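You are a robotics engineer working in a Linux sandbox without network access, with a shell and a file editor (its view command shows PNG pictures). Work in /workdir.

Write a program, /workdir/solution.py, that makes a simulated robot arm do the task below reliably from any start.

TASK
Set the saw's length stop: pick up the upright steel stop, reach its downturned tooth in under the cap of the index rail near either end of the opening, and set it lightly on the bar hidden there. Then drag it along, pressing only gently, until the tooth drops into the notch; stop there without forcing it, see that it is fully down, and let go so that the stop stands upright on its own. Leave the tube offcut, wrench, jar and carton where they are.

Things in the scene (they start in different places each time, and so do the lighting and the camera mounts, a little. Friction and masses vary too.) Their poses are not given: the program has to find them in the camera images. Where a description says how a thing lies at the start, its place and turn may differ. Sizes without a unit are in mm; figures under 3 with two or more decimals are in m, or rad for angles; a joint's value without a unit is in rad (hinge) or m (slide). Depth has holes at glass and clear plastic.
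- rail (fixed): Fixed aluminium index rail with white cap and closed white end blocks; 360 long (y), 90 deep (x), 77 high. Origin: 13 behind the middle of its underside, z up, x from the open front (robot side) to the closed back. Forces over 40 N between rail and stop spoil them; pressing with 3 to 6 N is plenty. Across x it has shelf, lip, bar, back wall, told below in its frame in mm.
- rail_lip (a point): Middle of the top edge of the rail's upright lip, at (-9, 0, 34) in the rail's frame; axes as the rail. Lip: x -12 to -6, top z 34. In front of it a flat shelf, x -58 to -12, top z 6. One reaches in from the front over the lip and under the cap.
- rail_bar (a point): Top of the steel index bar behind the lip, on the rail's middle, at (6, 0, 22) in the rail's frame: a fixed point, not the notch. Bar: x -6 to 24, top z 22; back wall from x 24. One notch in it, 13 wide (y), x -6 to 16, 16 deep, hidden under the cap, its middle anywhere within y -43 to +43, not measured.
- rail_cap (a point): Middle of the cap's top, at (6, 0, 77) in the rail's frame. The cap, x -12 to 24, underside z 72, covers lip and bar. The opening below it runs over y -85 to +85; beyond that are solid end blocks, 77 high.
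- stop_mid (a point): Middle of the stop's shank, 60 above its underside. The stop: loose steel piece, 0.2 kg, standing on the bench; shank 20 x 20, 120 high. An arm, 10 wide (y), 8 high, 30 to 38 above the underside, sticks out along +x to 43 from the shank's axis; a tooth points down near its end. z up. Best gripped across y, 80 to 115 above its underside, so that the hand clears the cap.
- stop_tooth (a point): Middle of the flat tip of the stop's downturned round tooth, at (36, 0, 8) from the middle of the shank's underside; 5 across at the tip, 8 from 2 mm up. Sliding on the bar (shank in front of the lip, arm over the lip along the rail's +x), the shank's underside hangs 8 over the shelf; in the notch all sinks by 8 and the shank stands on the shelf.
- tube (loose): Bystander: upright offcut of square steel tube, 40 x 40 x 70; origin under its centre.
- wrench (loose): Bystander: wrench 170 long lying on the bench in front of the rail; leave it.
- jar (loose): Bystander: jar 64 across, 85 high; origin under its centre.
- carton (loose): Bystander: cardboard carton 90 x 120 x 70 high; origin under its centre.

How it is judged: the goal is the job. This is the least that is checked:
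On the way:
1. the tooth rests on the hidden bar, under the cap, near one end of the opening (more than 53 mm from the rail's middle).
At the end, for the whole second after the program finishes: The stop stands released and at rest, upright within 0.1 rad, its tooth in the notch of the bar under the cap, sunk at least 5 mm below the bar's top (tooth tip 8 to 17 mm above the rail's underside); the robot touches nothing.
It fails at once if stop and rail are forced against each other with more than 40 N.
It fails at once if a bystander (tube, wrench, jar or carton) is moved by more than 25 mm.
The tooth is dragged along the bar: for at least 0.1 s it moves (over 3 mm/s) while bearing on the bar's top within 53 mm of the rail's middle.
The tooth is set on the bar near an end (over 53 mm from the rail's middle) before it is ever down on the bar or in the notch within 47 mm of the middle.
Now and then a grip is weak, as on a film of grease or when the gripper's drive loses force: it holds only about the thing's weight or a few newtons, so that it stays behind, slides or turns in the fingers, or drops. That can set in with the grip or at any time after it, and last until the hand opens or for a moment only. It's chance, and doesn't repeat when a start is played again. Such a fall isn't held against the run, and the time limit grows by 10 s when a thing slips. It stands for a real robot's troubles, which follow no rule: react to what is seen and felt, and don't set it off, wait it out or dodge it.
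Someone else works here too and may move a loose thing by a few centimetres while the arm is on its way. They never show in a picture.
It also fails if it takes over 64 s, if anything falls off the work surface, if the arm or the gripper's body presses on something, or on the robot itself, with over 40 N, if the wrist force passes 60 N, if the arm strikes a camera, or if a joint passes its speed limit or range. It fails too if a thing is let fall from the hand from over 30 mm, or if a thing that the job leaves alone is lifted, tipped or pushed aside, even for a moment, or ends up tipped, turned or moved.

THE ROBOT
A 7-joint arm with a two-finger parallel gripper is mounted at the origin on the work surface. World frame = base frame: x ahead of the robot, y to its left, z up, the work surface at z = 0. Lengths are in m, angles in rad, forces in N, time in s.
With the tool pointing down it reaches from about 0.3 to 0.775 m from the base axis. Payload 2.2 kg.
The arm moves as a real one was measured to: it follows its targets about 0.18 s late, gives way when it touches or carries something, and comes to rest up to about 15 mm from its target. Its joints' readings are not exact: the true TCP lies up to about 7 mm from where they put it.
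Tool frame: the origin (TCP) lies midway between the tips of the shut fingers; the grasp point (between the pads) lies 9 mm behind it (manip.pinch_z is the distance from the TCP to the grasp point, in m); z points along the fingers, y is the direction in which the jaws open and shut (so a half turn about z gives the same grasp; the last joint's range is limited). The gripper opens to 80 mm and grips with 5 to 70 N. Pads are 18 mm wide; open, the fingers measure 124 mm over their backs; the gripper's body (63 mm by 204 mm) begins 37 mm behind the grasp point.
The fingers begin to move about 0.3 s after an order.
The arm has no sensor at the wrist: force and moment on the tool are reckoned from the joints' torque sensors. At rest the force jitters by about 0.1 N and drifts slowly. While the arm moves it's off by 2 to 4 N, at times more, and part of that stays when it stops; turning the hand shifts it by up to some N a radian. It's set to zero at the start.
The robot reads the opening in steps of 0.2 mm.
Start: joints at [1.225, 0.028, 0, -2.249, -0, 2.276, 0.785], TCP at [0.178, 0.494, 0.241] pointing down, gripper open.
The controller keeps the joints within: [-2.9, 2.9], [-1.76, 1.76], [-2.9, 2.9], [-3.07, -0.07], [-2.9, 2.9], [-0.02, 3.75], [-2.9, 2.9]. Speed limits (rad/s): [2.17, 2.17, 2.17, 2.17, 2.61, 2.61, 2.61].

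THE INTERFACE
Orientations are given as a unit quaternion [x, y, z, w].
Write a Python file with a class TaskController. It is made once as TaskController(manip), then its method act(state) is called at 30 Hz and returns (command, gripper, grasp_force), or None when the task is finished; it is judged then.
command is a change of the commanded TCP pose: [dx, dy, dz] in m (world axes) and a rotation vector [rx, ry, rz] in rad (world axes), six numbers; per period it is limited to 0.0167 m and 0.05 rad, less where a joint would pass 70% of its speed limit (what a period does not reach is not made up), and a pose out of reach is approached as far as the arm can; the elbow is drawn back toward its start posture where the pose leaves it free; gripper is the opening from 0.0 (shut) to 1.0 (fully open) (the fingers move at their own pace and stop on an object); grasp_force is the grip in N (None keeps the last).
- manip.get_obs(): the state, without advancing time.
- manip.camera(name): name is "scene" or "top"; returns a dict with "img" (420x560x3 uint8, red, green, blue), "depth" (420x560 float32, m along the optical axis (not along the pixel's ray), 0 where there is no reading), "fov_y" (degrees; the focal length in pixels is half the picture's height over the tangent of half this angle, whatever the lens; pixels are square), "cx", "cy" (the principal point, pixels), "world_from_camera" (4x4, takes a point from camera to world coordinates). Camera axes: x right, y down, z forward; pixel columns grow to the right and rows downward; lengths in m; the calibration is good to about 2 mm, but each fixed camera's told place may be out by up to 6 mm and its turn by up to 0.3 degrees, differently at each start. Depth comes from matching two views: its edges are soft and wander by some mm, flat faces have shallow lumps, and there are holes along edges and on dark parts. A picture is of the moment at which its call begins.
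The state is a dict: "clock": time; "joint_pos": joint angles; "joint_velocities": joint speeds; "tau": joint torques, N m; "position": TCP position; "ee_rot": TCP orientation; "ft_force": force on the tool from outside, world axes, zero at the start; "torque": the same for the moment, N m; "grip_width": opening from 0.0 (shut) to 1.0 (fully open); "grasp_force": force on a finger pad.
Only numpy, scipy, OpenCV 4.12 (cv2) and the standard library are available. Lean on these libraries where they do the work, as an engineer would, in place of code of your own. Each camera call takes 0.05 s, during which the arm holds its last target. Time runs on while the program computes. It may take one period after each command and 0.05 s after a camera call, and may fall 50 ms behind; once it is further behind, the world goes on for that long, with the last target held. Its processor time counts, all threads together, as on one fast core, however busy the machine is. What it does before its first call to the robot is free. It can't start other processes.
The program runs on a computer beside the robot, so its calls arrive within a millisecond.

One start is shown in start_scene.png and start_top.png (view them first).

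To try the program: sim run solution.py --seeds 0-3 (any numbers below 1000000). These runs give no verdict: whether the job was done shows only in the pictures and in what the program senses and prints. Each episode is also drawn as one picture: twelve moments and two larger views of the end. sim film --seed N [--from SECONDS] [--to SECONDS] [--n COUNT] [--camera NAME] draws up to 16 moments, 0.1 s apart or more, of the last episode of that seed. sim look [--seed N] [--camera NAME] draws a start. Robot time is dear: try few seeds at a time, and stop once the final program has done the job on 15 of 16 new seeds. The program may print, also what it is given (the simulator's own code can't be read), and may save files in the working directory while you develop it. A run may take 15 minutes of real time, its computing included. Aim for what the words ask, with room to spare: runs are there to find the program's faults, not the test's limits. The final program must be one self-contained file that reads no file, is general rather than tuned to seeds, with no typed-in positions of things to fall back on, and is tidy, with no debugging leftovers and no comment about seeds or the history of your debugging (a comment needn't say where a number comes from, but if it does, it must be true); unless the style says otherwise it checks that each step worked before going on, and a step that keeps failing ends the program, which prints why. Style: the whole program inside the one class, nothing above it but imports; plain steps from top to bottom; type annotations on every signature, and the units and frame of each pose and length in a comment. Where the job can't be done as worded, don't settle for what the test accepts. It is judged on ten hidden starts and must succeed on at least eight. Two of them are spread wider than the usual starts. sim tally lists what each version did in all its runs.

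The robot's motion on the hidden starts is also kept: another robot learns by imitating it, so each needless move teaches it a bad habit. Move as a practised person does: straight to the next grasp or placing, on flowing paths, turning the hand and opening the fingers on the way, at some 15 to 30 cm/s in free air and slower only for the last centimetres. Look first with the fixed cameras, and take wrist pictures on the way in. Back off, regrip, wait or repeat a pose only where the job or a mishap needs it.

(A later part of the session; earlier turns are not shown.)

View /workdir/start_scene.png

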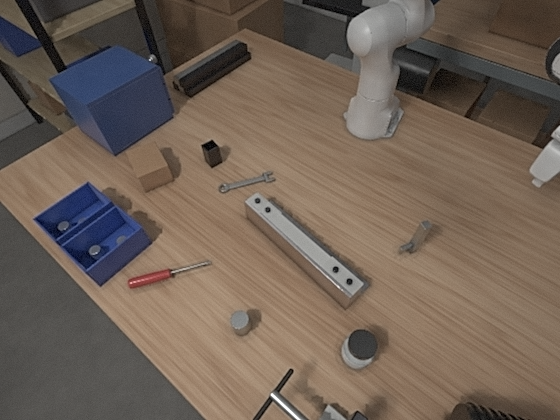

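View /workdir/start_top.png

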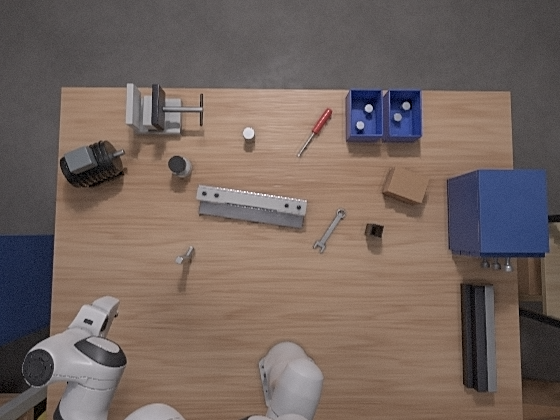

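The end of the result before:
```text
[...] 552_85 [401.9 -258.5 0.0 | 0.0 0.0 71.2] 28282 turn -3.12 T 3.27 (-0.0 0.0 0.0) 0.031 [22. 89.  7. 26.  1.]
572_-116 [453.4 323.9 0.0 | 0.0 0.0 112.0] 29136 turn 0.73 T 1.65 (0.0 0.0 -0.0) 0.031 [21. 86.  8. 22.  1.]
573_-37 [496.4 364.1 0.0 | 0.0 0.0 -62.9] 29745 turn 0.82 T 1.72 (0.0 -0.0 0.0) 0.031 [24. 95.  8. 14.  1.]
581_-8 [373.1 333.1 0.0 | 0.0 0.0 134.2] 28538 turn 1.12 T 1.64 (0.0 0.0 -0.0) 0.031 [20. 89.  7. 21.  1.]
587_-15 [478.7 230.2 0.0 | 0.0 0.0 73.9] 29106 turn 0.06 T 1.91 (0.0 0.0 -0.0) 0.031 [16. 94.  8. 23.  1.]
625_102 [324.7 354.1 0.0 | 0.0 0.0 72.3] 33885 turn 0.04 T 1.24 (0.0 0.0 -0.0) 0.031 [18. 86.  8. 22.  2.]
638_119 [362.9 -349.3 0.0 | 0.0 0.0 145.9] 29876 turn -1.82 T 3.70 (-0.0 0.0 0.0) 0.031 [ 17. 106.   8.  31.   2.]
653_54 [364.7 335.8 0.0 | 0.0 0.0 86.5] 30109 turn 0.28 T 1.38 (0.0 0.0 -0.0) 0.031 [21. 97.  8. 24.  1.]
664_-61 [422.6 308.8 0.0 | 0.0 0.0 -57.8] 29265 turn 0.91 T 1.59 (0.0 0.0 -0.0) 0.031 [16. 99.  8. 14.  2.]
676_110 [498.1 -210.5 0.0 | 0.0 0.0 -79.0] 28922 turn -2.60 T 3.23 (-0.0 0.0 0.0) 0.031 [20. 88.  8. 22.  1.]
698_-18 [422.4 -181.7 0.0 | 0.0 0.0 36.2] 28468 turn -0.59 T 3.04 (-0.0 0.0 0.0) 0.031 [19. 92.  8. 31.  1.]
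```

```bash
cd /workdir; cat > dev/off3.py <<'E'
from replay import *
d=pickle.load(open('data/run_552_85.pkl','rb')); m=M(d); c=solution.TaskController(m); c.state=m.get_obs(); V=c.survey(); s=c.find_stop(V); c.start_servo()
en=c.stop_at([.004,-.066,.039])
for h in ([np.pi,0,0],[0,np.pi,0]):
    g=c.pose([0,0,.084],h); a=c.stroke(c.state['joint_pos'],c.goal,s@g,(0,0,0)); b=c.stroke(a['joints'],s@g,en@g,(0,0,0))
    for x in (a,b): print(x['turn'],x['joints'],x['least_time'],x['effort'])
print([l['joint_pos'] for l in d['log'] if l['tag']=='close'][0])
E
python3 dev/off3.py
```

```text
0.0180396136879538 [ 0.35  0.32 -0.87 -2.64  0.71  2.8  -1.65] 6.580032285272153 6.580032285272153
-1.1449742176767936 [ 1.39  0.5  -1.22 -2.51  0.79  2.51  0.18] 1.4192747715373915 1.4192747715373915
-3.1235530399018394 [ 0.1   0.26 -0.66 -2.55  0.4   2.75  1.77] 2.402733419798721 2.402733419798721
5.138211089502793 [-0.12  0.2   0.14 -2.42 -0.09  2.59 -2.36] 3.952470068848302 3.952470068848302
[ 0.13  0.3  -0.67 -2.5   0.38  2.69 -1.31]
```

```bash
cd /workdir; cat > dev/off3.py <<'E'
from replay import *
for key in ('552_85','638_119','581_-8','530_75'):
    d=pickle.load(open(f'data/run_{key}.pkl','rb')); c=solution.TaskController(M(d)); L=[l for l in d['log'] if l['clock']<9]; Q=np.array([l['joint_pos'] for l in L]); t=np.array([l['clock'] for l in L]); H=[]
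    for l in L: c.state=l; H.append(c.hand())
    print(key,'real peak',np.abs([l['joint_velocities'] for l in L]).max(0),'q@4s',Q[120])
    for k,W in product((0,.3,.6,1.),(np.ones(7),np.eye(7)[2])):
        q=Q[0].copy(); P=[q]
        for i in range(len(L)-1):
            J=c.jacobian(q); Ji=np.linalg.pinv(J); q=q+Ji@c.difference(H[i+1],H[i])+(np.eye(7)-Ji@J)@((Q[0]-q)*W)*k/30; P.append(q)
        P=np.array(P); print('  ',k,W.sum(),'maxerr',np.abs(P-Q).max().round(2),'peak',np.abs(np.gradient(P,t,axis=0)).max(0))
E
python3 dev/off3.py
```

```text
552_85 real peak [0.69 0.9  0.73 0.74 1.36 0.35 1.6 ] q@4s [ 0.06  0.3  -0.62 -2.49  0.38  2.7  -1.31]
   0 7.0 maxerr 2.24 peak [3.09 2.81 3.65 0.75 5.51 0.25 3.79]
   0 1.0 maxerr 2.24 peak [3.09 2.81 3.65 0.75 5.51 0.25 3.79]
   0.3 7.0 maxerr 0.59 peak [6.99 1.71 6.63 0.75 2.67 0.36 2.22]
   0.3 1.0 maxerr 0.54 peak [0.74 0.98 0.82 0.75 1.3  0.31 1.7 ]
   0.6 7.0 maxerr 0.53 peak [3.63 2.13 3.7  0.75 3.52 0.34 2.78]
   0.6 1.0 maxerr 0.15 peak [0.62 0.81 0.64 0.75 1.08 0.36 1.63]
   1.0 7.0 maxerr 0.46 peak [2.4  1.93 2.44 0.75 3.14 0.36 2.5 ]
   1.0 1.0 maxerr 0.27 peak [0.65 0.76 0.52 0.75 0.89 0.4  1.59]
638_119 real peak [0.91 0.68 1.05 0.79 0.8  0.3  1.68] q@4s [ 1.24 -0.61 -2.06 -2.33 -0.89  2.42 -1.97]
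   0 7.0 maxerr 0.18 peak [0.81 0.67 1.04 0.79 0.6  0.2  1.61]
   0 1.0 maxerr 0.18 peak [0.81 0.67 1.04 0.79 0.6  0.2  1.61]
   0.3 7.0 maxerr 0.25 peak [0.82 0.67 1.04 0.79 0.6  0.2  1.6 ]
   0.3 1.0 maxerr 0.3 peak [1.19 0.67 1.35 0.79 0.6  0.29 1.64]
   0.6 7.0 maxerr 0.28 peak [0.83 0.67 1.05 0.79 0.6  0.25 1.61]
   0.6 1.0 maxerr 0.48 peak [2.85 0.87 3.14 0.79 1.36 0.36 1.7 ]
   1.0 7.0 maxerr 0.29 peak [0.85 0.67 1.06 0.79 0.6  0.3  1.61]
   1.0 1.0 maxerr 2.1 peak [0.97 1.16 0.8  0.79 1.85 0.37 2.11]
581_-8 real peak [0.3  0.46 0.23 0.29 0.17 0.43 1.69] q@4s [ 0.78  0.21 -0.16 -2.42  0.06  2.62 -0.53]
   0 7.0 maxerr 0.47 peak [0.28 0.46 0.28 0.3  0.23 0.43 1.64]
   0 1.0 maxerr 0.47 peak [0.28 0.46 0.28 0.3  0.23 0.43 1.64]
   0.3 7.0 maxerr 0.32 peak [0.28 0.46 0.26 0.3  0.18 0.43 1.64]
   0.3 1.0 maxerr 0.21 peak [0.29 0.46 0.25 0.3  0.16 0.43 1.64]
   0.6 7.0 maxerr 0.3 peak [0.28 0.46 0.27 0.3  0.18 0.43 1.64]
   0.6 1.0 maxerr 0.07 peak [0.31 0.46 0.24 0.3  0.14 0.44 1.64]
   1.0 7.0 maxerr 0.3 peak [0.28 0.45 0.3  0.3  0.18 0.44 1.64]
   1.0 1.0 maxerr 0.05 peak [0.34 0.46 0.23 0.3  0.12 0.44 1.64]
530_75 real peak [1.17 0.65 1.35 0.76 0.61 0.29 1.63] q@4s [ 1.42 -0.61 -2.17 -2.23 -0.79  2.41 -1.94]
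   0 7.0 maxerr 0.25 peak [0.84 0.65 1.13 0.77 0.53 0.28 1.51]
   0 1.0 maxerr 0.25 peak [0.84 0.65 1.13 0.77 0.53 0.28 1.51]
   0.3 7.0 maxerr 0.28 peak [0.83 0.65 1.13 0.77 0.54 0.28 1.52]
   0.3 1.0 maxerr 0.37 peak [1.17 0.65 1.34 0.77 0.59 0.31 1.57]
   0.6 7.0 maxerr 0.32 peak [0.84 0.65 1.13 0.77 0.54 0.33 1.53]
   0.6 1.0 maxerr 1.6 peak [1.84 2.01 1.5  0.77 3.3  0.27 2.9 ]
   1.0 7.0 maxerr 0.33 peak [0.85 0.65 1.14 0.77 0.54 0.39 1.53]
   1.0 1.0 maxerr 1.92 peak [0.84 0.93 0.7  0.77 1.04 0.29 1.77]
```

```bash
cd /workdir; cat > dev/off3.py <<'E'
from replay import *
d=pickle.load(open(f'data/run_552_85.pkl','rb')); c=solution.TaskController(M(d)); c.state=d['log'][0]; H0=c.hand(); Q0=c.state['joint_pos']
for xy in ((.4,-.26),(.36,-.35),(.47,-.31),(.3,-.3),(.28,-.45),(.4,-.15),(.3,.25)):
  for wanted in (.38,.44,.48,.52):
    out=[]
    for dy in (0,-1.8,-3.):
        g=np.array([*xy,.154]); mid=(g+H0[:3,3])*[.5,.5,0]; w=min(wanted,(np.hypot(*xy)+.525)/2); bow=mid*max(w/np.linalg.norm(mid)-1,0)
        st=dict(shift=g-H0[:3,3],bow=bow,tilt=np.zeros(3),turn=dy); n=int(np.linalg.norm(st['shift'])/.28*30); H=[c.along(H0,st,s) for s in np.linspace(0,1,n)]
        q=Q0.copy(); P=[q]
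        for i in range(n-1):
            J=c.jacobian(q); Ji=np.linalg.pinv(J); q=q+Ji@c.difference(H[i+1],H[i])+(np.eye(7)-Ji@J)@((Q0-q)*np.eye(7)[2])*.5/30; P.append(q)
        P=np.array(P); out.append('q3 %.2f q2 %.2f pk %.2f'%(P[:,2].min(),q[1],np.abs(np.diff(P[:,:6],axis=0)).max()*30))
    print(xy,wanted,' | '.join(out))
E
python3 dev/off3.py
```

```text
(0.4, -0.26) 0.38 q3 -0.84 q2 0.08 pk 0.93 | q3 -0.65 q2 0.06 pk 0.65 | q3 -0.55 q2 0.06 pk 0.61
(0.4, -0.26) 0.44 q3 -0.74 q2 0.07 pk 0.61 | q3 -0.66 q2 0.06 pk 0.55 | q3 -0.61 q2 0.06 pk 0.52
(0.4, -0.26) 0.48 q3 -0.68 q2 0.07 pk 0.64 | q3 -0.66 q2 0.06 pk 0.60 | q3 -0.65 q2 0.06 pk 0.58
(0.4, -0.26) 0.52 q3 -0.65 q2 0.06 pk 0.65 | q3 -0.66 q2 0.06 pk 0.63 | q3 -0.67 q2 0.06 pk 0.61
(0.36, -0.35) 0.38 q3 -0.89 q2 0.17 pk 0.96 | q3 -0.70 q2 0.15 pk 0.68 | q3 -0.61 q2 0.14 pk 0.60
(0.36, -0.35) 0.44 q3 -0.75 q2 0.16 pk 0.76 | q3 -0.69 q2 0.15 pk 0.65 | q3 -0.65 q2 0.14 pk 0.59
(0.36, -0.35) 0.48 q3 -0.69 q2 0.15 pk 0.74 | q3 -0.68 q2 0.15 pk 0.68 | q3 -0.68 q2 0.15 pk 0.64
(0.36, -0.35) 0.52 q3 -0.64 q2 0.14 pk 0.74 | q3 -0.68 q2 0.15 pk 0.71 | q3 -0.71 q2 0.15 pk 0.68
(0.47, -0.31) 0.38 q3 -0.76 q2 0.33 pk 0.75 | q3 -0.61 q2 0.31 pk 0.70 | q3 -0.52 q2 0.30 pk 0.70
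(0.47, -0.31) 0.44 q3 -0.63 q2 0.32 pk 0.67 | q3 -0.58 q2 0.31 pk 0.57 | q3 -0.57 q2 0.31 pk 0.51
(0.47, -0.31) 0.48 q3 -0.55 q2 0.31 pk 0.65 | q3 -0.57 q2 0.31 pk 0.58 | q3 -0.60 q2 0.32 pk 0.54
(0.47, -0.31) 0.52 q3 -0.50 q2 0.30 pk 0.65 | q3 -0.57 q2 0.31 pk 0.60 | q3 -0.62 q2 0.32 pk 0.56
(0.3, -0.3) 0.38 q3 -1.01 q2 -0.16 pk 0.89 | q3 -0.77 q2 -0.12 pk 0.72 | q3 -0.63 q2 -0.11 pk 0.68
(0.3, -0.3) 0.44 q3 -0.91 q2 -0.14 pk 0.60 | q3 -0.77 q2 -0.12 pk 0.63 | q3 -0.69 q2 -0.11 pk 0.67
(0.3, -0.3) 0.48 q3 -0.86 q2 -0.13 pk 0.60 | q3 -0.77 q2 -0.12 pk 0.67 | q3 -0.72 q2 -0.12 pk 0.71
(0.3, -0.3) 0.52 q3 -0.86 q2 -0.13 pk 0.60 | q3 -0.77 q2 -0.12 pk 0.67 | q3 -0.72 q2 -0.12 pk 0.71
(0.28, -0.45) 0.38 q3 -0.96 q2 0.28 pk 1.04 | q3 -0.77 q2 0.25 pk 0.75 | q3 -0.67 q2 0.23 pk 0.65
(0.28, -0.45) 0.44 q3 -0.79 q2 0.25 pk 0.89 | q3 -0.72 q2 0.24 pk 0.77 | q3 -0.69 q2 0.24 pk 0.70
(0.28, -0.45) 0.48 q3 -0.70 q2 0.24 pk 0.85 | q3 -0.70 q2 0.24 pk 0.79 | q3 -0.71 q2 0.24 pk 0.74
(0.28, -0.45) 0.52 q3 -0.64 q2 0.23 pk 0.84 | q3 -0.69 q2 0.24 pk 0.81 | q3 -0.73 q2 0.25 pk 0.79
(0.4, -0.15) 0.38 q3 -0.79 q2 -0.11 pk 0.66 | q3 -0.58 q2 -0.09 pk 0.62 | q3 -0.45 q2 -0.09 pk 0.63
(0.4, -0.15) 0.44 q3 -0.71 q2 -0.10 pk 0.47 | q3 -0.60 q2 -0.09 pk 0.54 | q3 -0.53 q2 -0.09 pk 0.58
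(0.4, -0.15) 0.48 q3 -0.67 q2 -0.10 pk 0.53 | q3 -0.61 q2 -0.09 pk 0.59 | q3 -0.58 q2 -0.09 pk 0.62
(0.4, -0.15) 0.52 q3 -0.67 q2 -0.10 pk 0.53 | q3 -0.61 q2 -0.09 pk 0.59 | q3 -0.58 q2 -0.09 pk 0.62
(0.3, 0.25) 0.38 q3 -0.26 q2 -0.17 pk 0.77 | q3 -0.16 q2 -0.17 pk 0.77 | q3 -0.09 q2 -0.17 pk 0.77
(0.3, 0.25) 0.44 q3 -0.26 q2 -0.17 pk 0.77 | q3 -0.16 q2 -0.17 pk 0.77 | q3 -0.09 q2 -0.17 pk 0.77
(0.3, 0.25) 0.48 q3 -0.26 q2 -0.17 pk 0.56 | q3 -0.18 q2 -0.17 pk 0.60 | q3 -0.12 q2 -0.17 pk 0.71
(0.3, 0.25) 0.52 q3 -0.26 q2 -0.17 pk 0.56 | q3 -0.18 q2 -0.17 pk 0.60 | q3 -0.12 q2 -0.17 pk 0.71
```

```bash
cd /workdir; cat > dev/ed.py <<'E'
class Ed:
    def __init__(s,f='/workdir/solution.py'): s.f=f; s.s=open(f).read()
    def rep(s,a,b):
        assert s.s.count(a)==1,(s.s.count(a),a); s.s=s.s.replace(a,b)
    def between(s,a,b,new):
        i=s.s.index(a); j=s.s.index(b,i); s.s=s.s[:i]+new+s.s[j:]
    def save(s): open(s.f,'w').write(s.s)
E
PYTHONPATH=dev python3 - <<'E'
from ed import Ed; e=Ed()
e.between("        middle = (start[:3, 3] + goal[:3, 3])","        options = []",'''        if bow is None:  # swing round the robot's base rather than fold the arm in front of it
            middle = (start[:3, 3] + goal[:3, 3]) * [0.5, 0.5, 0]
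            radius = min(0.44, (np.linalg.norm(start[:2, 3]) + np.linalg.norm(goal[:2, 3])) / 2)  # m
            bow = middle * max(radius / np.linalg.norm(middle) - 1, 0)
''')
e.rep("bow: Sequence[float] = (0, 0, 0), ramp","bow: Optional[np.ndarray] = None, ramp")
e.rep("goal: np.ndarray, bow: Sequence[float]) -> dict","goal: np.ndarray, bow: Optional[np.ndarray]) -> dict")
e.rep("self.stroke(joints, start, goal, (0, 0, 0))","self.stroke(joints, start, goal, None)")
e.rep('''        cruise = max(np.linalg.norm(stroke["shift"]) / speed, stroke''','''        length = np.linalg.norm(stroke["shift"]) + 0.5 * np.linalg.norm(stroke["bow"])  # m
        cruise = max(length / speed, stroke''')
e.rep('''                path.append(path[-1] + np.linalg.pinv(self.jacobian(path[-1]), 0.01) @ self.difference(after, before))
''','''                jacobian = self.jacobian(path[-1])
                pull = -0.08 * path[-1] * np.eye(7)[2]  # rad, the controller draws the elbow back upright
                path.append(path[-1] + pull + np.linalg.pinv(jacobian, 0.01) @ (self.difference(after, before) - jacobian @ pull))
''')
e.save()
E
python3 dev/off2.py | cut -c1-100
cat > dev/logged.py <<'E'
import sys, pickle, os, time, inspect, numpy as np
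sys.path.insert(0,'/workdir')
import solution
from scipy.spatial.transform import Rotation as R
def fmt(x):
    if getattr(x,'shape',0)==(4,4):
        return '[%.1f %.1f %.1f | %.1f %.1f %.1f]'%(*(x[:3,3]*1e3),*R.from_matrix(x[:3,:3]).as_euler('xyz',degrees=True))
    if getattr(x,'shape',0)==(3,): return '(%.1f %.1f %.1f)'%tuple(x*1e3)
    if isinstance(x,(float,np.floating)): return '%.3g'%x
    return str(x)
class Tap:
    def __init__(s,m,o): s.m=m; s.o=o; s.pinch_z=m.pinch_z
    def get_obs(s): return s.m.get_obs()
    def camera(s,n):
        st=s.m.get_obs(); c=s.m.camera(n); s.o.pics.append((s.o.tag,n,st,c)); return c
STEPS='pick approach close carry reach_in feel_over_lip press_down drag release let_go recover regrip_in_rail put_down search stand_up'.split()
class TaskController(solution.TaskController):
    def __init__(s,m):
        s.log=[]; s.pics=[]; s.notes=[]; s.tag=''; s.t0={}; s.was=True
        for n in STEPS: setattr(s,n,s.wrap(n,getattr(s,n)))
        super().__init__(Tap(m,s))
    def wrap(s,n,f):
        def g(*a):
            old=s.tag; s.tag=n; s.t0.setdefault(n,s.state['clock'])
            if n in ('feel_over_lip','regrip_in_rail','put_down','search','stand_up'): s.note(n,s.tooth())
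            r=yield from f(*a)
            if n in ('press_down','drag','feel_over_lip'): s.note('end '+n,r,s.tooth())
            s.tag=old; return r
        return g
    def note(s,tag,*v):
        s.notes.append((s.state['clock'],tag,v,len(s.pics)-1)); print('%.2f'%s.state['clock'],tag,*map(fmt,v))
    def fit_stop(s,views,guesses,spread,ceiling):
        r=super().fit_stop(views,guesses,spread,ceiling)
        if s.tag in ('carry','reach_in','put_down'): s.note('fit '+s.tag,np.linalg.inv(s.stop_pose())@r[0],r[1])
        elif s.tag=='release': s.note('fit '+s.tag,np.linalg.inv(s.rail)@r[0],r[1])
        elif s.tag not in ('','search'): s.note('fit '+s.tag,r[0],r[1])
        return r
    def find_stop(s,v):
        r=super().find_stop(v); s.note('found',r); return r
    def save(s):
        key='%d_%d'%(s.rail[0,3]*1e3,s.rail[1,3]*1e3); D=[l for l in s.log if l['tag']=='drag']; P=[l for l in s.log if l['tag']=='reach_in']; x=''
        if D and P:
            F=np.convolve([l['ft_force'][2] for l in D],np.ones(9)/9,'valid')-np.mean([l['ft_force'][2] for l in P]); T=np.array([l['tooth'] for l in D])*1e3
            zl=[l['tooth'][2]*1e3 for l in P if -.02<l['tooth'][0]<-.002] or [0]
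            x='press %.1f/%.1f/%.1f N x %.1f..%.1f lipz %.1f..%.1f'%(*np.percentile(F,[15,50,100]),T[:,0].min(),T[:,0].max(),min(zl),max(zl))
        print('saved',key,'t=%.1f'%s.state['clock'],x)
        pickle.dump(dict(log=s.log,pics=s.pics,notes=s.notes,rail=s.rail),open(f'/workdir/data/run_{key}.pkl','wb'))
    def fault(s,r): return r
    def act(s,st):
        try: r=super().act(st)
        except Exception: s.save(); raise
        if r is None: s.save(); return None
        ok=not(s.watch_grip and st['grasp_force']<55)
        if s.was and not ok: s.note('WEAK in '+s.tag,st['grasp_force'])
        s.was=ok
        s.log.append(dict(s.state,tag=s.tag,cmd=s.commanded.copy(),plan=s.planned.copy(),err=s.error.copy(),corr=s.correction.copy(),u=r[0],tooth=s.tooth(),held=s.held.copy()))
        return s.fault(r)
E
mkdir -p data/old; mv data/run_* data/old; sim run dev/logged.py --seeds 4,6,9,12 | grep -v drawn
```

```text
530_75 [400.9 -359.3 0.0 | 0.0 0.0 145.1] 30865 turn -1.83 T 3.87 (-0.0 0.0 0.0) 0.031 [23. 92.  8. 
537_108 [467.1 -313.3 0.0 | 0.0 0.0 -36.7] 29064 turn -1.87 T 3.72 (-24.9 -1.9 0.0) 0.031 [20. 86.  
  fallen [443.4 86.3 10.0 | 89.5 0.0 179.8] 0.09368348121643066
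552_85 [401.9 -258.5 0.0 | 0.0 0.0 71.2] 28282 turn 0.02 T 3.50 (-0.0 0.0 0.0) 0.031 [23. 95.  8. 25
572_-116 [453.4 323.9 0.0 | 0.0 0.0 112.0] 29136 turn 0.73 T 1.65 (0.0 0.0 -0.0) 0.031 [22. 90.  8. 
573_-37 [496.4 364.1 0.0 | 0.0 0.0 -62.9] 29745 turn 0.82 T 1.72 (0.0 -0.0 0.0) 0.031 [22. 99.  8. 1
581_-8 [373.1 333.1 0.0 | 0.0 0.0 134.2] 28538 turn 1.12 T 1.63 (0.0 0.0 -0.0) 0.031 [21. 89.  7. 21
587_-15 [478.7 230.2 0.0 | 0.0 0.0 73.9] 29106 turn 0.06 T 1.91 (0.0 0.0 -0.0) 0.031 [16. 92.  8. 24
625_102 [324.7 354.1 0.0 | 0.0 0.0 72.3] 33885 turn 0.04 T 1.24 (0.0 0.0 -0.0) 0.031 [18. 86.  8. 16
638_119 [362.9 -349.3 0.0 | 0.0 0.0 145.9] 29876 turn -1.82 T 3.84 (-0.0 0.0 0.0) 0.031 [ 17. 101.  
653_54 [364.7 335.8 0.0 | 0.0 0.0 86.5] 30109 turn 0.28 T 1.38 (0.0 0.0 -0.0) 0.031 [23. 92.  8. 24.
664_-61 [422.6 308.8 0.0 | 0.0 0.0 -57.8] 29265 turn 0.91 T 1.59 (0.0 0.0 -0.0) 0.031 [15. 95.  8. 1
676_110 [498.1 -210.5 0.0 | 0.0 0.0 -79.0] 28922 turn -2.60 T 3.36 (-0.0 0.0 0.0) 0.031 [22. 89.  8.
698_-18 [422.4 -181.7 0.0 | 0.0 0.0 36.2] 28468 turn -0.59 T 3.22 (-0.0 0.0 0.0) 0.031 [18. 91.  8. 
seed 4: ran (15.0 s, 0.08 s of it while the program computed)
  peaks (forces smoothed over 0.04 s; joint_speed as a share of its limit): {'wrist_N': 5.59, 'joint_speed': 0.53}
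  printed:
    0.00 found [373.1 333.1 0.0 | 0.0 0.0 134.2]
    1.12 fit approach [373.1 333.0 0.0 | 0.0 0.0 134.9] 0.0416
    1.80 fit approach [372.3 333.2 0.0 | 0.0 0.0 134.5] 0.0608
    3.78 fit carry [0.5 1.3 2.9 | -0.5 0.6 -1.6] 0.0453
    6.23 fit reach_in [-9.1 -2.8 1.0 | 0.6 -0.6 0.1] 0.0773
    8.78 end press_down True (4.9 66.8 23.0)
    12.02 end drag True (-1.0 3.1 13.2)
    13.65 fit release [-36.7 5.6 4.9 | 0.4 -1.0 -0.3] 0.177
    The stop stands upright with its tooth in the notch.
    saved 581_-8 t=13.7 press 2.0/6.7/7.9 N x -3.3..10.7 lipz 38.3..38.9
seed 6: ran (19.97 s, 0.09 s of it while the program computed)
  peaks (forces smoothed over 0.04 s; joint_speed as a share of its limit): {'wrist_N': 4.12, 'joint_speed': 0.39}
  printed:
    0.00 found [400.9 -359.3 0.0 | 0.0 0.0 145.1]
    3.39 fit approach [401.6 -358.9 0.0 | 0.0 0.0 144.5] 0.0668
    4.04 fit approach [400.9 -359.9 0.0 | 0.0 0.0 144.0] 0.0597
    6.03 fit carry [-0.1 -0.6 -1.5 | 0.1 -0.2 -0.1] 0.0843
    9.41 fit reach_in [-8.8 7.7 2.2 | 1.0 -0.8 -2.6] 0.0609
    11.99 end press_down True (5.1 -66.7 22.0)
    16.99 end drag True (2.5 42.1 13.8)
    18.62 fit release [-33.8 46.7 9.1 | 1.1 1.1 0.1] 0.0661
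    The stop stands upright with its tooth in the notch.
    saved 530_75 t=18.6 press 3.4/4.3/6.2 N x -0.2..6.0 lipz 39.3..39.7
seed 9: ran (17.62 s, 0.08 s of it while the program computed)
  peaks (forces smoothed over 0.04 s; joint_speed as a share of its limit): {'wrist_N': 5.69, 'joint_speed': 0.55}; upsets: ['stop was moved 22 mm at 3.4 s']
  printed:
    0.00 found [401.9 -258.5 0.0 | 0.0 0.0 71.2]
    2.98 fit approach [401.3 -259.6 0.0 | 0.0 0.0 69.4] 0.0681
    3.67 fit approach [383.8 -268.2 0.0 | 0.0 0.0 69.0] 0.139
    4.12 fit approach [383.5 -268.6 0.0 | 0.0 0.0 69.5] 0.136
    6.10 fit carry [0.3 1.8 3.5 | -0.8 -0.8 -2.1] 0.084
    7.88 fit reach_in [-11.8 3.7 2.5 | 0.8 -0.6 0.4] 0.0357
    10.43 end press_down True (5.0 -65.9 22.9)
    14.63 end drag True (-2.4 22.2 13.1)
    16.27 fit release [-35.9 20.5 6.2 | 0.7 -0.7 3.7] 0.0647
    The stop stands upright with its tooth in the notch.
    saved 552_85 t=16.3 press 3.6/5.0/8.7 N x -3.3..7.3 lipz 38.4..39.0
seed 12: ran (16.53 s, 0.08 s of it while the program computed)
  peaks (forces smoothed over 0.04 s; joint_speed as a share of its limit): {'wrist_N': 5.27, 'joint_speed': 0.32}
  printed:
    0.00 found [467.1 -313.3 0.0 | 0.0 0.0 -36.7]
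    3.22 fit approach [467.2 -313.2 0.0 | 0.0 0.0 -35.2] 0.103
    3.90 fit approach [466.9 -312.8 0.0 | 0.0 0.0 -36.2] 0.065
    5.88 fit carry [-0.1 0.6 -1.0 | -0.4 0.5 0.1] 0.0778
    7.93 fit reach_in [-0.9 2.1 2.7 | 0.8 0.7 0.6] 0.0559
    10.58 end press_down True (5.5 -66.2 21.1)
    13.55 end drag True (3.1 -8.9 14.5)
    15.18 fit release [-31.6 -6.9 7.4 | 2.2 0.8 0.1] 0.0837
    The stop stands upright with its tooth in the notch.
    saved 537_108 t=15.2 press 3.1/3.9/5.5 N x 0.3..6.2 lipz 39.4..40.0
4 run
```

```bash
cd /workdir; python3 dev/pl.py 581_-8; cp pics/a.png pics/b.png; python3 dev/pl.py 552_85
```

View /workdir/pics/b.png

View /workdir/pics/a.png

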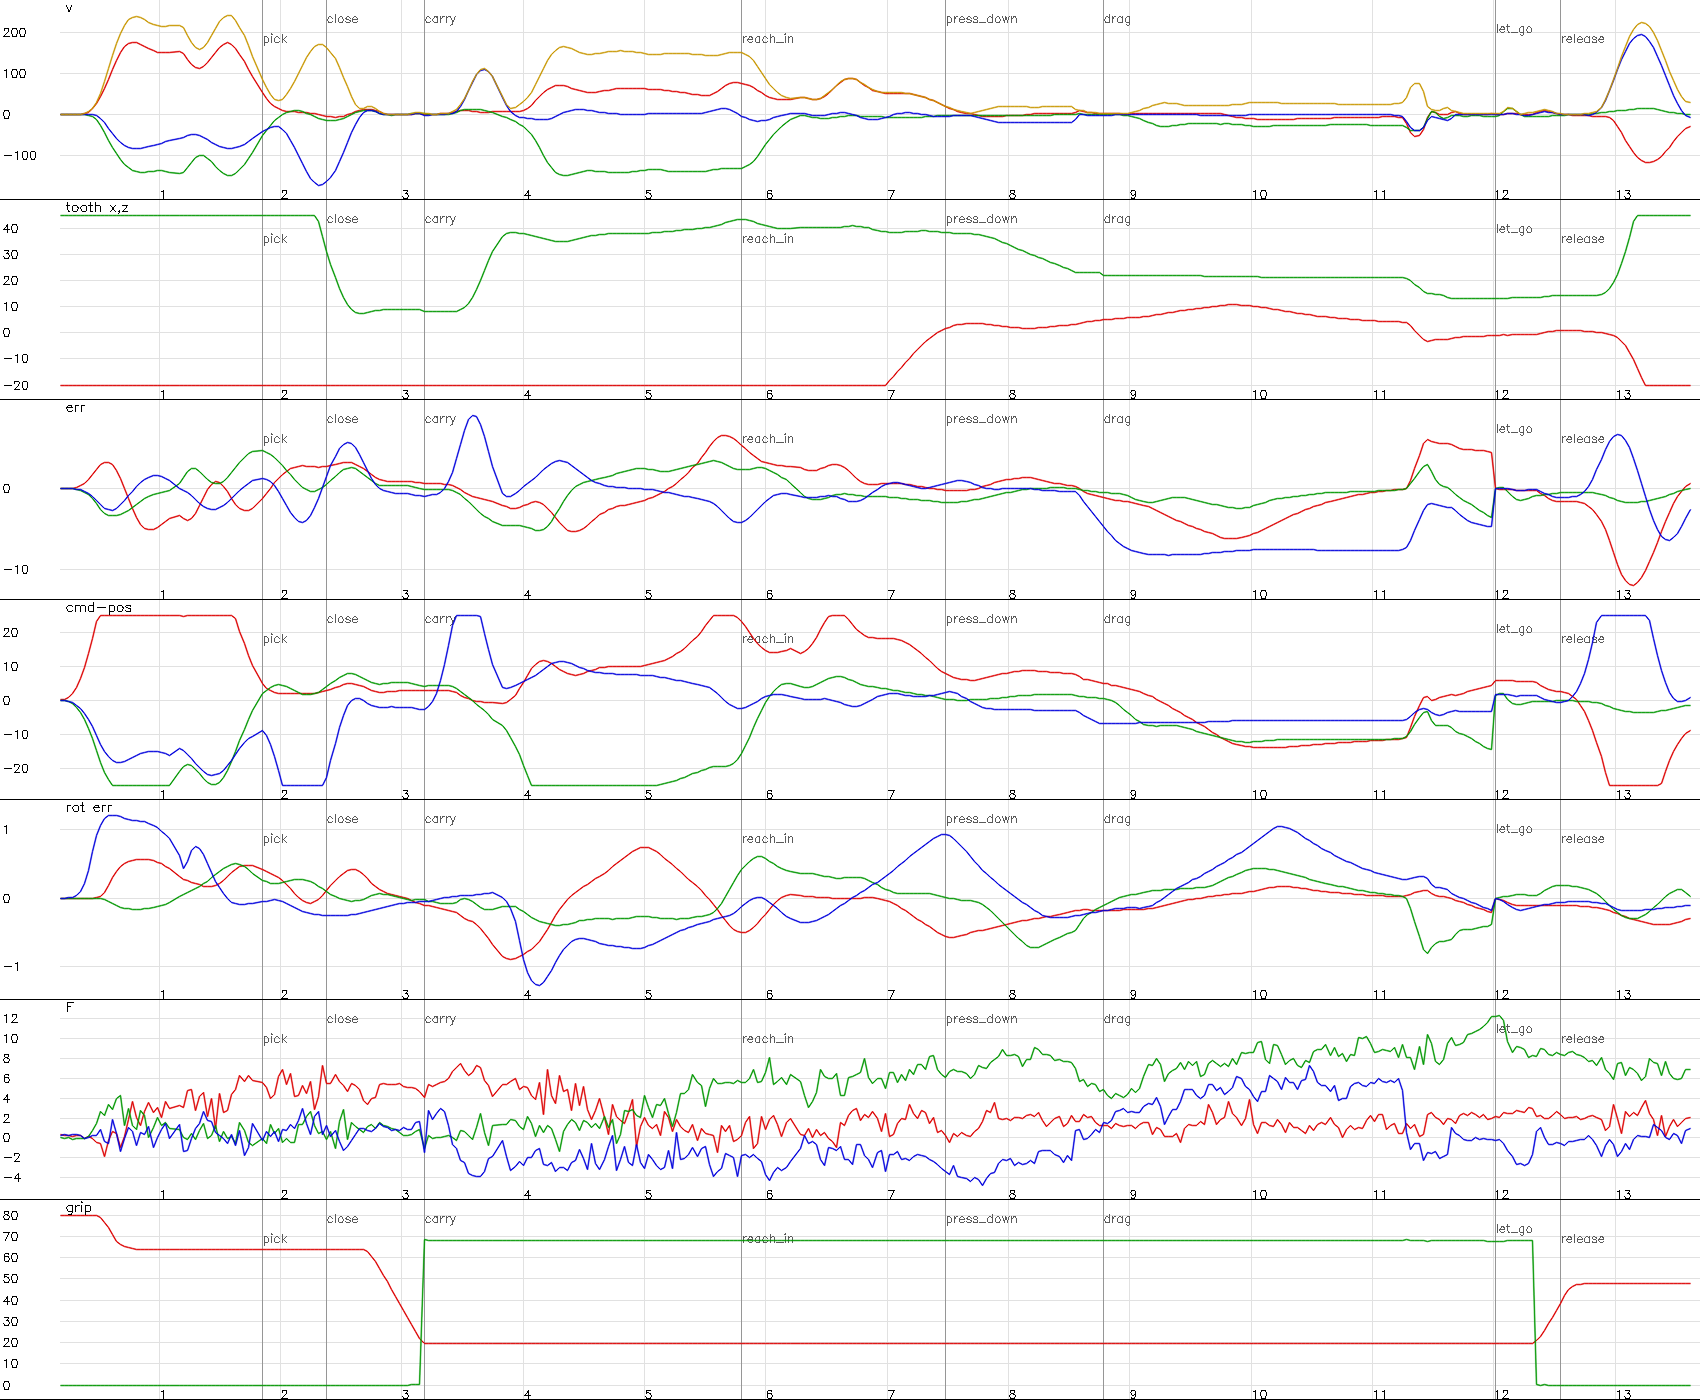

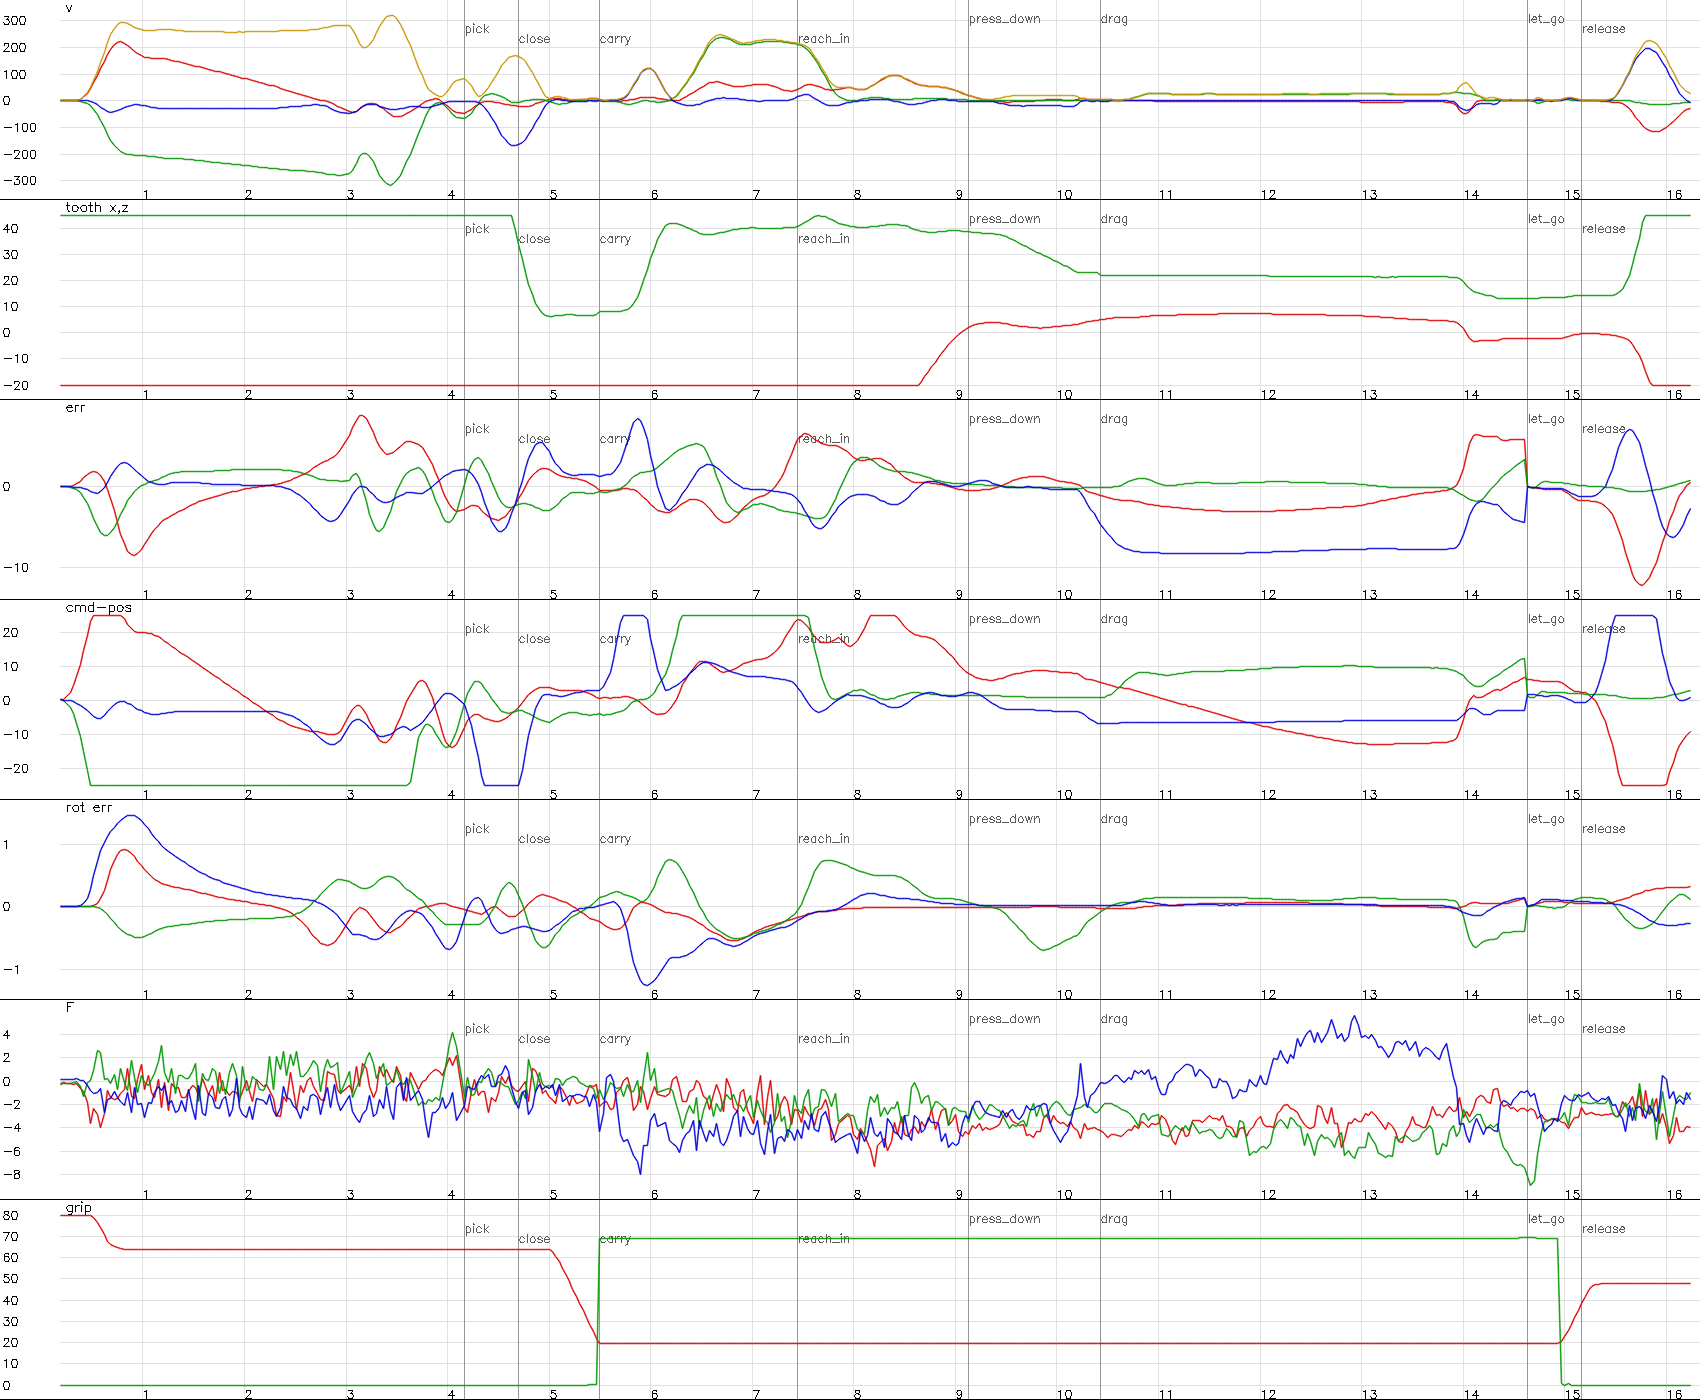

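```bash
cd /workdir; PYTHONPATH=dev python3 - <<'E'
from ed import Ed; e=Ed()
e.rep('''        for track, end in ((self.TRACK_X, -self.side), (self.TRACK_X - 0.006, self.side)):
''','''        outward = self.goal[:3, 3] * [1, 1, 0] / np.linalg.norm(self.goal[:2, 3])
        taken = np.zeros(3)
        for track, end in ((self.TRACK_X, -self.side), (self.TRACK_X - 0.006, self.side)):
            # Drawing the arm in reverses the friction in its joints, which would hold it out and press it down.
            slack = (0.002 * self.UP - 0.012 * outward) * np.clip(-10 * end * self.rail[:3, 1] @ outward, 0, 1)  # m
            self.trim[:3] += slack - taken
            self.correction[:3] += slack - taken
            taken = slack
''')
e.rep('''        yield from self.finish(0.0)
        self.move(self.shifted(self.hand_for(front), (height - front[2, 3]) * self.UP), 0.25, bow)
        yield from self.wait(0.13)''','''        yield from self.finish(-0.1)
        self.move(self.shifted(self.hand_for(front), (height - front[2, 3]) * self.UP), 0.25, bow)
        yield from self.wait(0.16)''')
e.rep("arrival - 0.25 - self.time","arrival - 0.33 - self.time")
e.rep('''                self.move(stop @ grip, 0.16)
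                yield from self.wait(0.15)''','''                self.move(stop @ grip, 0.16)
                yield from self.wait(0.2)''')
e.save()
E
cat > dev/faults.py <<'E'
import sys; sys.path.insert(0,'/workdir/dev')
import numpy as np, logged
class Base(logged.TaskController):
    """Emulates a failing grip from when(), until the program opens the hand (or for SPAN s)."""
    MODE='weak'; MASK=False; SPAN=99; on=None; over=False
    def when(s): return False
    def act(s,st):
        if s.MASK and s.on is not None and not s.over: st=dict(st,grasp_force=70.)
        return super().act(st)
    def fault(s,r):
        if s.on is None and s.when():
            s.on=s.state['clock']; s.note('INJECT',s.MODE,s.tooth())
            if s.MODE=='low': s.held[:3,3]+=np.array([0,0,s.BY])@s.hand()[:3,:3]; s.move(s.shifted(s.goal,[0,0,-s.BY]),.1,ramp=.1); s.over=True
        if s.on is not None and not s.over:
            if r[1]>0.1 or s.state['clock']>s.on+s.SPAN: s.over=True
            elif s.MODE=='weak': return r[0],0.,5.
            else: return r[0],0.262,r[2]
        return r
    def since(s,tag,t): return tag in s.t0 and s.state['clock']>s.t0[tag]+t
E
mk(){ printf "import sys; sys.path.insert(0,'/workdir/dev')\nimport faults\nclass TaskController(faults.Base):\n    $2\n    def when(s): return $3\n" > dev/f_$1.py; }
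mk low "MODE='low'; BY=0.009" "s.since('reach_in',0.55)"
mk weakdrag "MODE='weak'" "s.since('drag',0.4)"
mk greasedrag "MODE='weak'; MASK=True" "s.since('drag',0.2)"
mk dropcarry "MODE='loose'" "s.since('carry',0.9)"
mk behind "MODE='loose'; MASK=True" "s.since('carry',0.0)"
mk dropin "MODE='loose'" "s.since('reach_in',0.5)"
mk loosedrag "MODE='loose'" "s.since('drag',0.3)"
(sim run dev/f_low.py --seeds 4;  sim run dev/f_weakdrag.py --seeds 9; sim run dev/f_greasedrag.py --seeds 5; sim run dev/f_dropcarry.py --seeds 7) | grep -v -e 'fit approach'
```

```text
seed 4: ran (16.54 s, 0.09 s of it while the program computed)
  peaks (forces smoothed over 0.04 s; joint_speed as a share of its limit): {'wrist_N': 5.85, 'joint_speed': 0.53}
  printed:
    0.00 found [373.1 333.1 0.0 | 0.0 0.0 134.2]
    3.66 fit carry [0.2 1.1 2.3 | -0.4 0.1 -1.1] 0.0237
    6.08 fit reach_in [-9.1 -2.8 1.4 | -0.3 -0.9 -0.0] 0.0505
    6.22 INJECT low (-59.0 64.3 40.3)
    7.06 feel_over_lip (-14.1 67.0 37.7)
    8.16 end feel_over_lip None (-12.4 68.5 35.0)
    10.36 end press_down True (5.1 66.5 19.9)
    13.56 end drag True (-0.1 2.8 13.3)
    15.19 fit release [-34.5 6.3 5.6 | 0.0 0.5 -1.7] 0.113
    The stop stands upright with its tooth in the notch.
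    saved 581_-8 t=15.2 press 2.0/6.1/7.4 N x -2.6..6.8 lipz 33.5..38.3
seed 4 drawn, picture: /workdir/pics/film_27_4.png
1 run
seed 9: ran (54.45 s, 1.22 s of it while the program computed)
  peaks (forces smoothed over 0.04 s; joint_speed as a share of its limit): {'wrist_N': 18.32, 'joint_speed': 0.55}; upsets: ['stop was moved 22 mm at 3.4 s']
  printed:
    0.00 found [401.9 -258.5 0.0 | 0.0 0.0 71.2]
    5.92 fit carry [0.4 0.7 3.2 | -1.2 -0.6 -1.0] 0.0776
    7.67 fit reach_in [-12.7 2.4 4.5 | 1.4 0.1 1.9] 0.102
    10.22 end press_down True (5.0 -66.1 23.0)
    10.66 INJECT weak (5.6 -63.2 21.8)
    10.69 WEAK in drag 4.92
    At 10.9 s: the grip has given way.
    10.86 regrip_in_rail (3.6 -57.5 19.7)
    At 13.5 s: the grip is not good (0 mm, 0 N).
    14.36 fit recover [489.2 35.2 6.0 | 0.0 0.0 13.9] 0.388
    At 17.2 s: the grip is not good (0 mm, 0 N).
    18.06 fit recover [411.7 42.9 0.0 | 0.0 0.0 0.5] 0.462
    18.06 search (-68.6 -43.8 14.5)
    20.73 found [520.0 32.7 12.5 | -157.6 -89.2 162.6]
    20.73 stand_up (-200.3 247.8 154.6)
    35.73 end press_down True (-139.1 -43.3 26.5)
    37.53 fit stand_up [427.6 69.9 0.0 | -0.0 -0.0 -114.5] 0.0774
    42.62 fit carry [0.0 -1.5 1.6 | 1.3 -0.1 1.0] 0.0346
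    44.70 fit reach_in [-3.1 5.9 -2.0 | 1.1 0.1 1.7] 0.0587
    47.28 end press_down True (5.2 -66.0 22.0)
    51.42 end drag True (-2.3 20.3 14.4)
    53.05 fit release [-36.1 21.2 6.4 | 0.6 -0.7 0.8] 0.0673
    The stop stands upright with its tooth in the notch.
    saved 552_85 t=53.0 press 3.1/6.3/7.6 N x -2.9..6.6 lipz 38.3..39.1
seed 9 drawn, picture: /workdir/pics/film_28_9.png
1 run
seed 5: ran (20.7 s, 0.08 s of it while the program computed)
  peaks (forces smoothed over 0.04 s; joint_speed as a share of its limit): {'wrist_N': 7.51, 'joint_speed': 0.37}
  printed:
    0.00 found [478.7 230.2 0.0 | 0.0 0.0 73.9]
    3.92 fit carry [1.1 0.6 2.7 | -0.2 0.9 0.3] 0.0809
    5.47 fit reach_in [-4.0 0.1 1.6 | 0.7 -0.6 0.5] 0.0648
    8.05 end press_down True (4.9 66.7 22.5)
    8.28 INJECT weak (5.6 66.5 21.8)
    15.22 end drag False (3.4 -67.8 13.8)
    The tooth is caught, but the hand sank only 3 mm.
    17.72 end drag True (-2.3 -28.4 10.3)
    19.35 fit release [-34.5 -30.4 3.2 | 3.1 2.7 -3.3] 0.118
    The stop stands upright with its tooth in the notch.
    saved 587_-15 t=19.4 press 4.4/6.3/9.5 N x -2.5..8.6 lipz 39.7..40.1
seed 5 drawn, picture: /workdir/pics/film_29_5.png
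1 run
seed 7: ran (38.69 s, 0.81 s of it while the program computed)
  peaks (forces smoothed over 0.04 s; joint_speed as a share of its limit): {'wrist_N': 10.47, 'joint_speed': 0.56}
  printed:
    0.00 found [362.9 -349.3 0.0 | 0.0 0.0 145.9]
    5.85 fit carry [-0.6 -1.0 0.5 | 0.2 0.0 -0.1] 0.128
    6.23 INJECT loose (-255.1 -464.6 38.4)
    6.57 WEAK in carry 1.39
    At 6.7 s: the grip has given way.
    6.73 put_down (-233.2 -413.4 42.5)
    7.00 fit put_down [1.6 0.6 -5.8 | 1.8 2.1 3.4] 0.139
    8.15 end press_down True (-228.6 -405.8 47.5)
    8.82 fit recover [373.0 -239.9 0.0 | 0.0 0.0 -131.9] 6.04
    8.82 search (-227.7 -406.9 48.1)
    11.35 found [396.0 -267.5 9.0 | 89.3 -0.5 -174.3]
    11.35 stand_up (-487.8 -547.9 157.8)
    22.19 end press_down True (-223.9 -378.4 26.2)
    24.02 fit stand_up [397.9 -272.1 0.0 | -0.0 0.0 123.1] 0.0617
    27.81 fit carry [1.6 0.3 2.3 | -0.7 0.5 0.0] 0.077
    30.36 fit reach_in [-13.6 1.0 3.1 | 0.5 0.6 0.4] 0.0691
    32.91 end press_down True (4.6 -66.2 23.2)
    35.71 end drag True (3.1 -12.1 13.4)
    37.34 fit release [-31.6 -13.2 5.2 | 0.9 -1.1 0.8] 0.0243
    The stop stands upright with its tooth in the notch.
    saved 638_119 t=37.3 press 2.6/3.6/4.5 N x 1.6..5.6 lipz 38.1..38.9
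seed 7 drawn, picture: /workdir/pics/film_30_7.png
1 run
```

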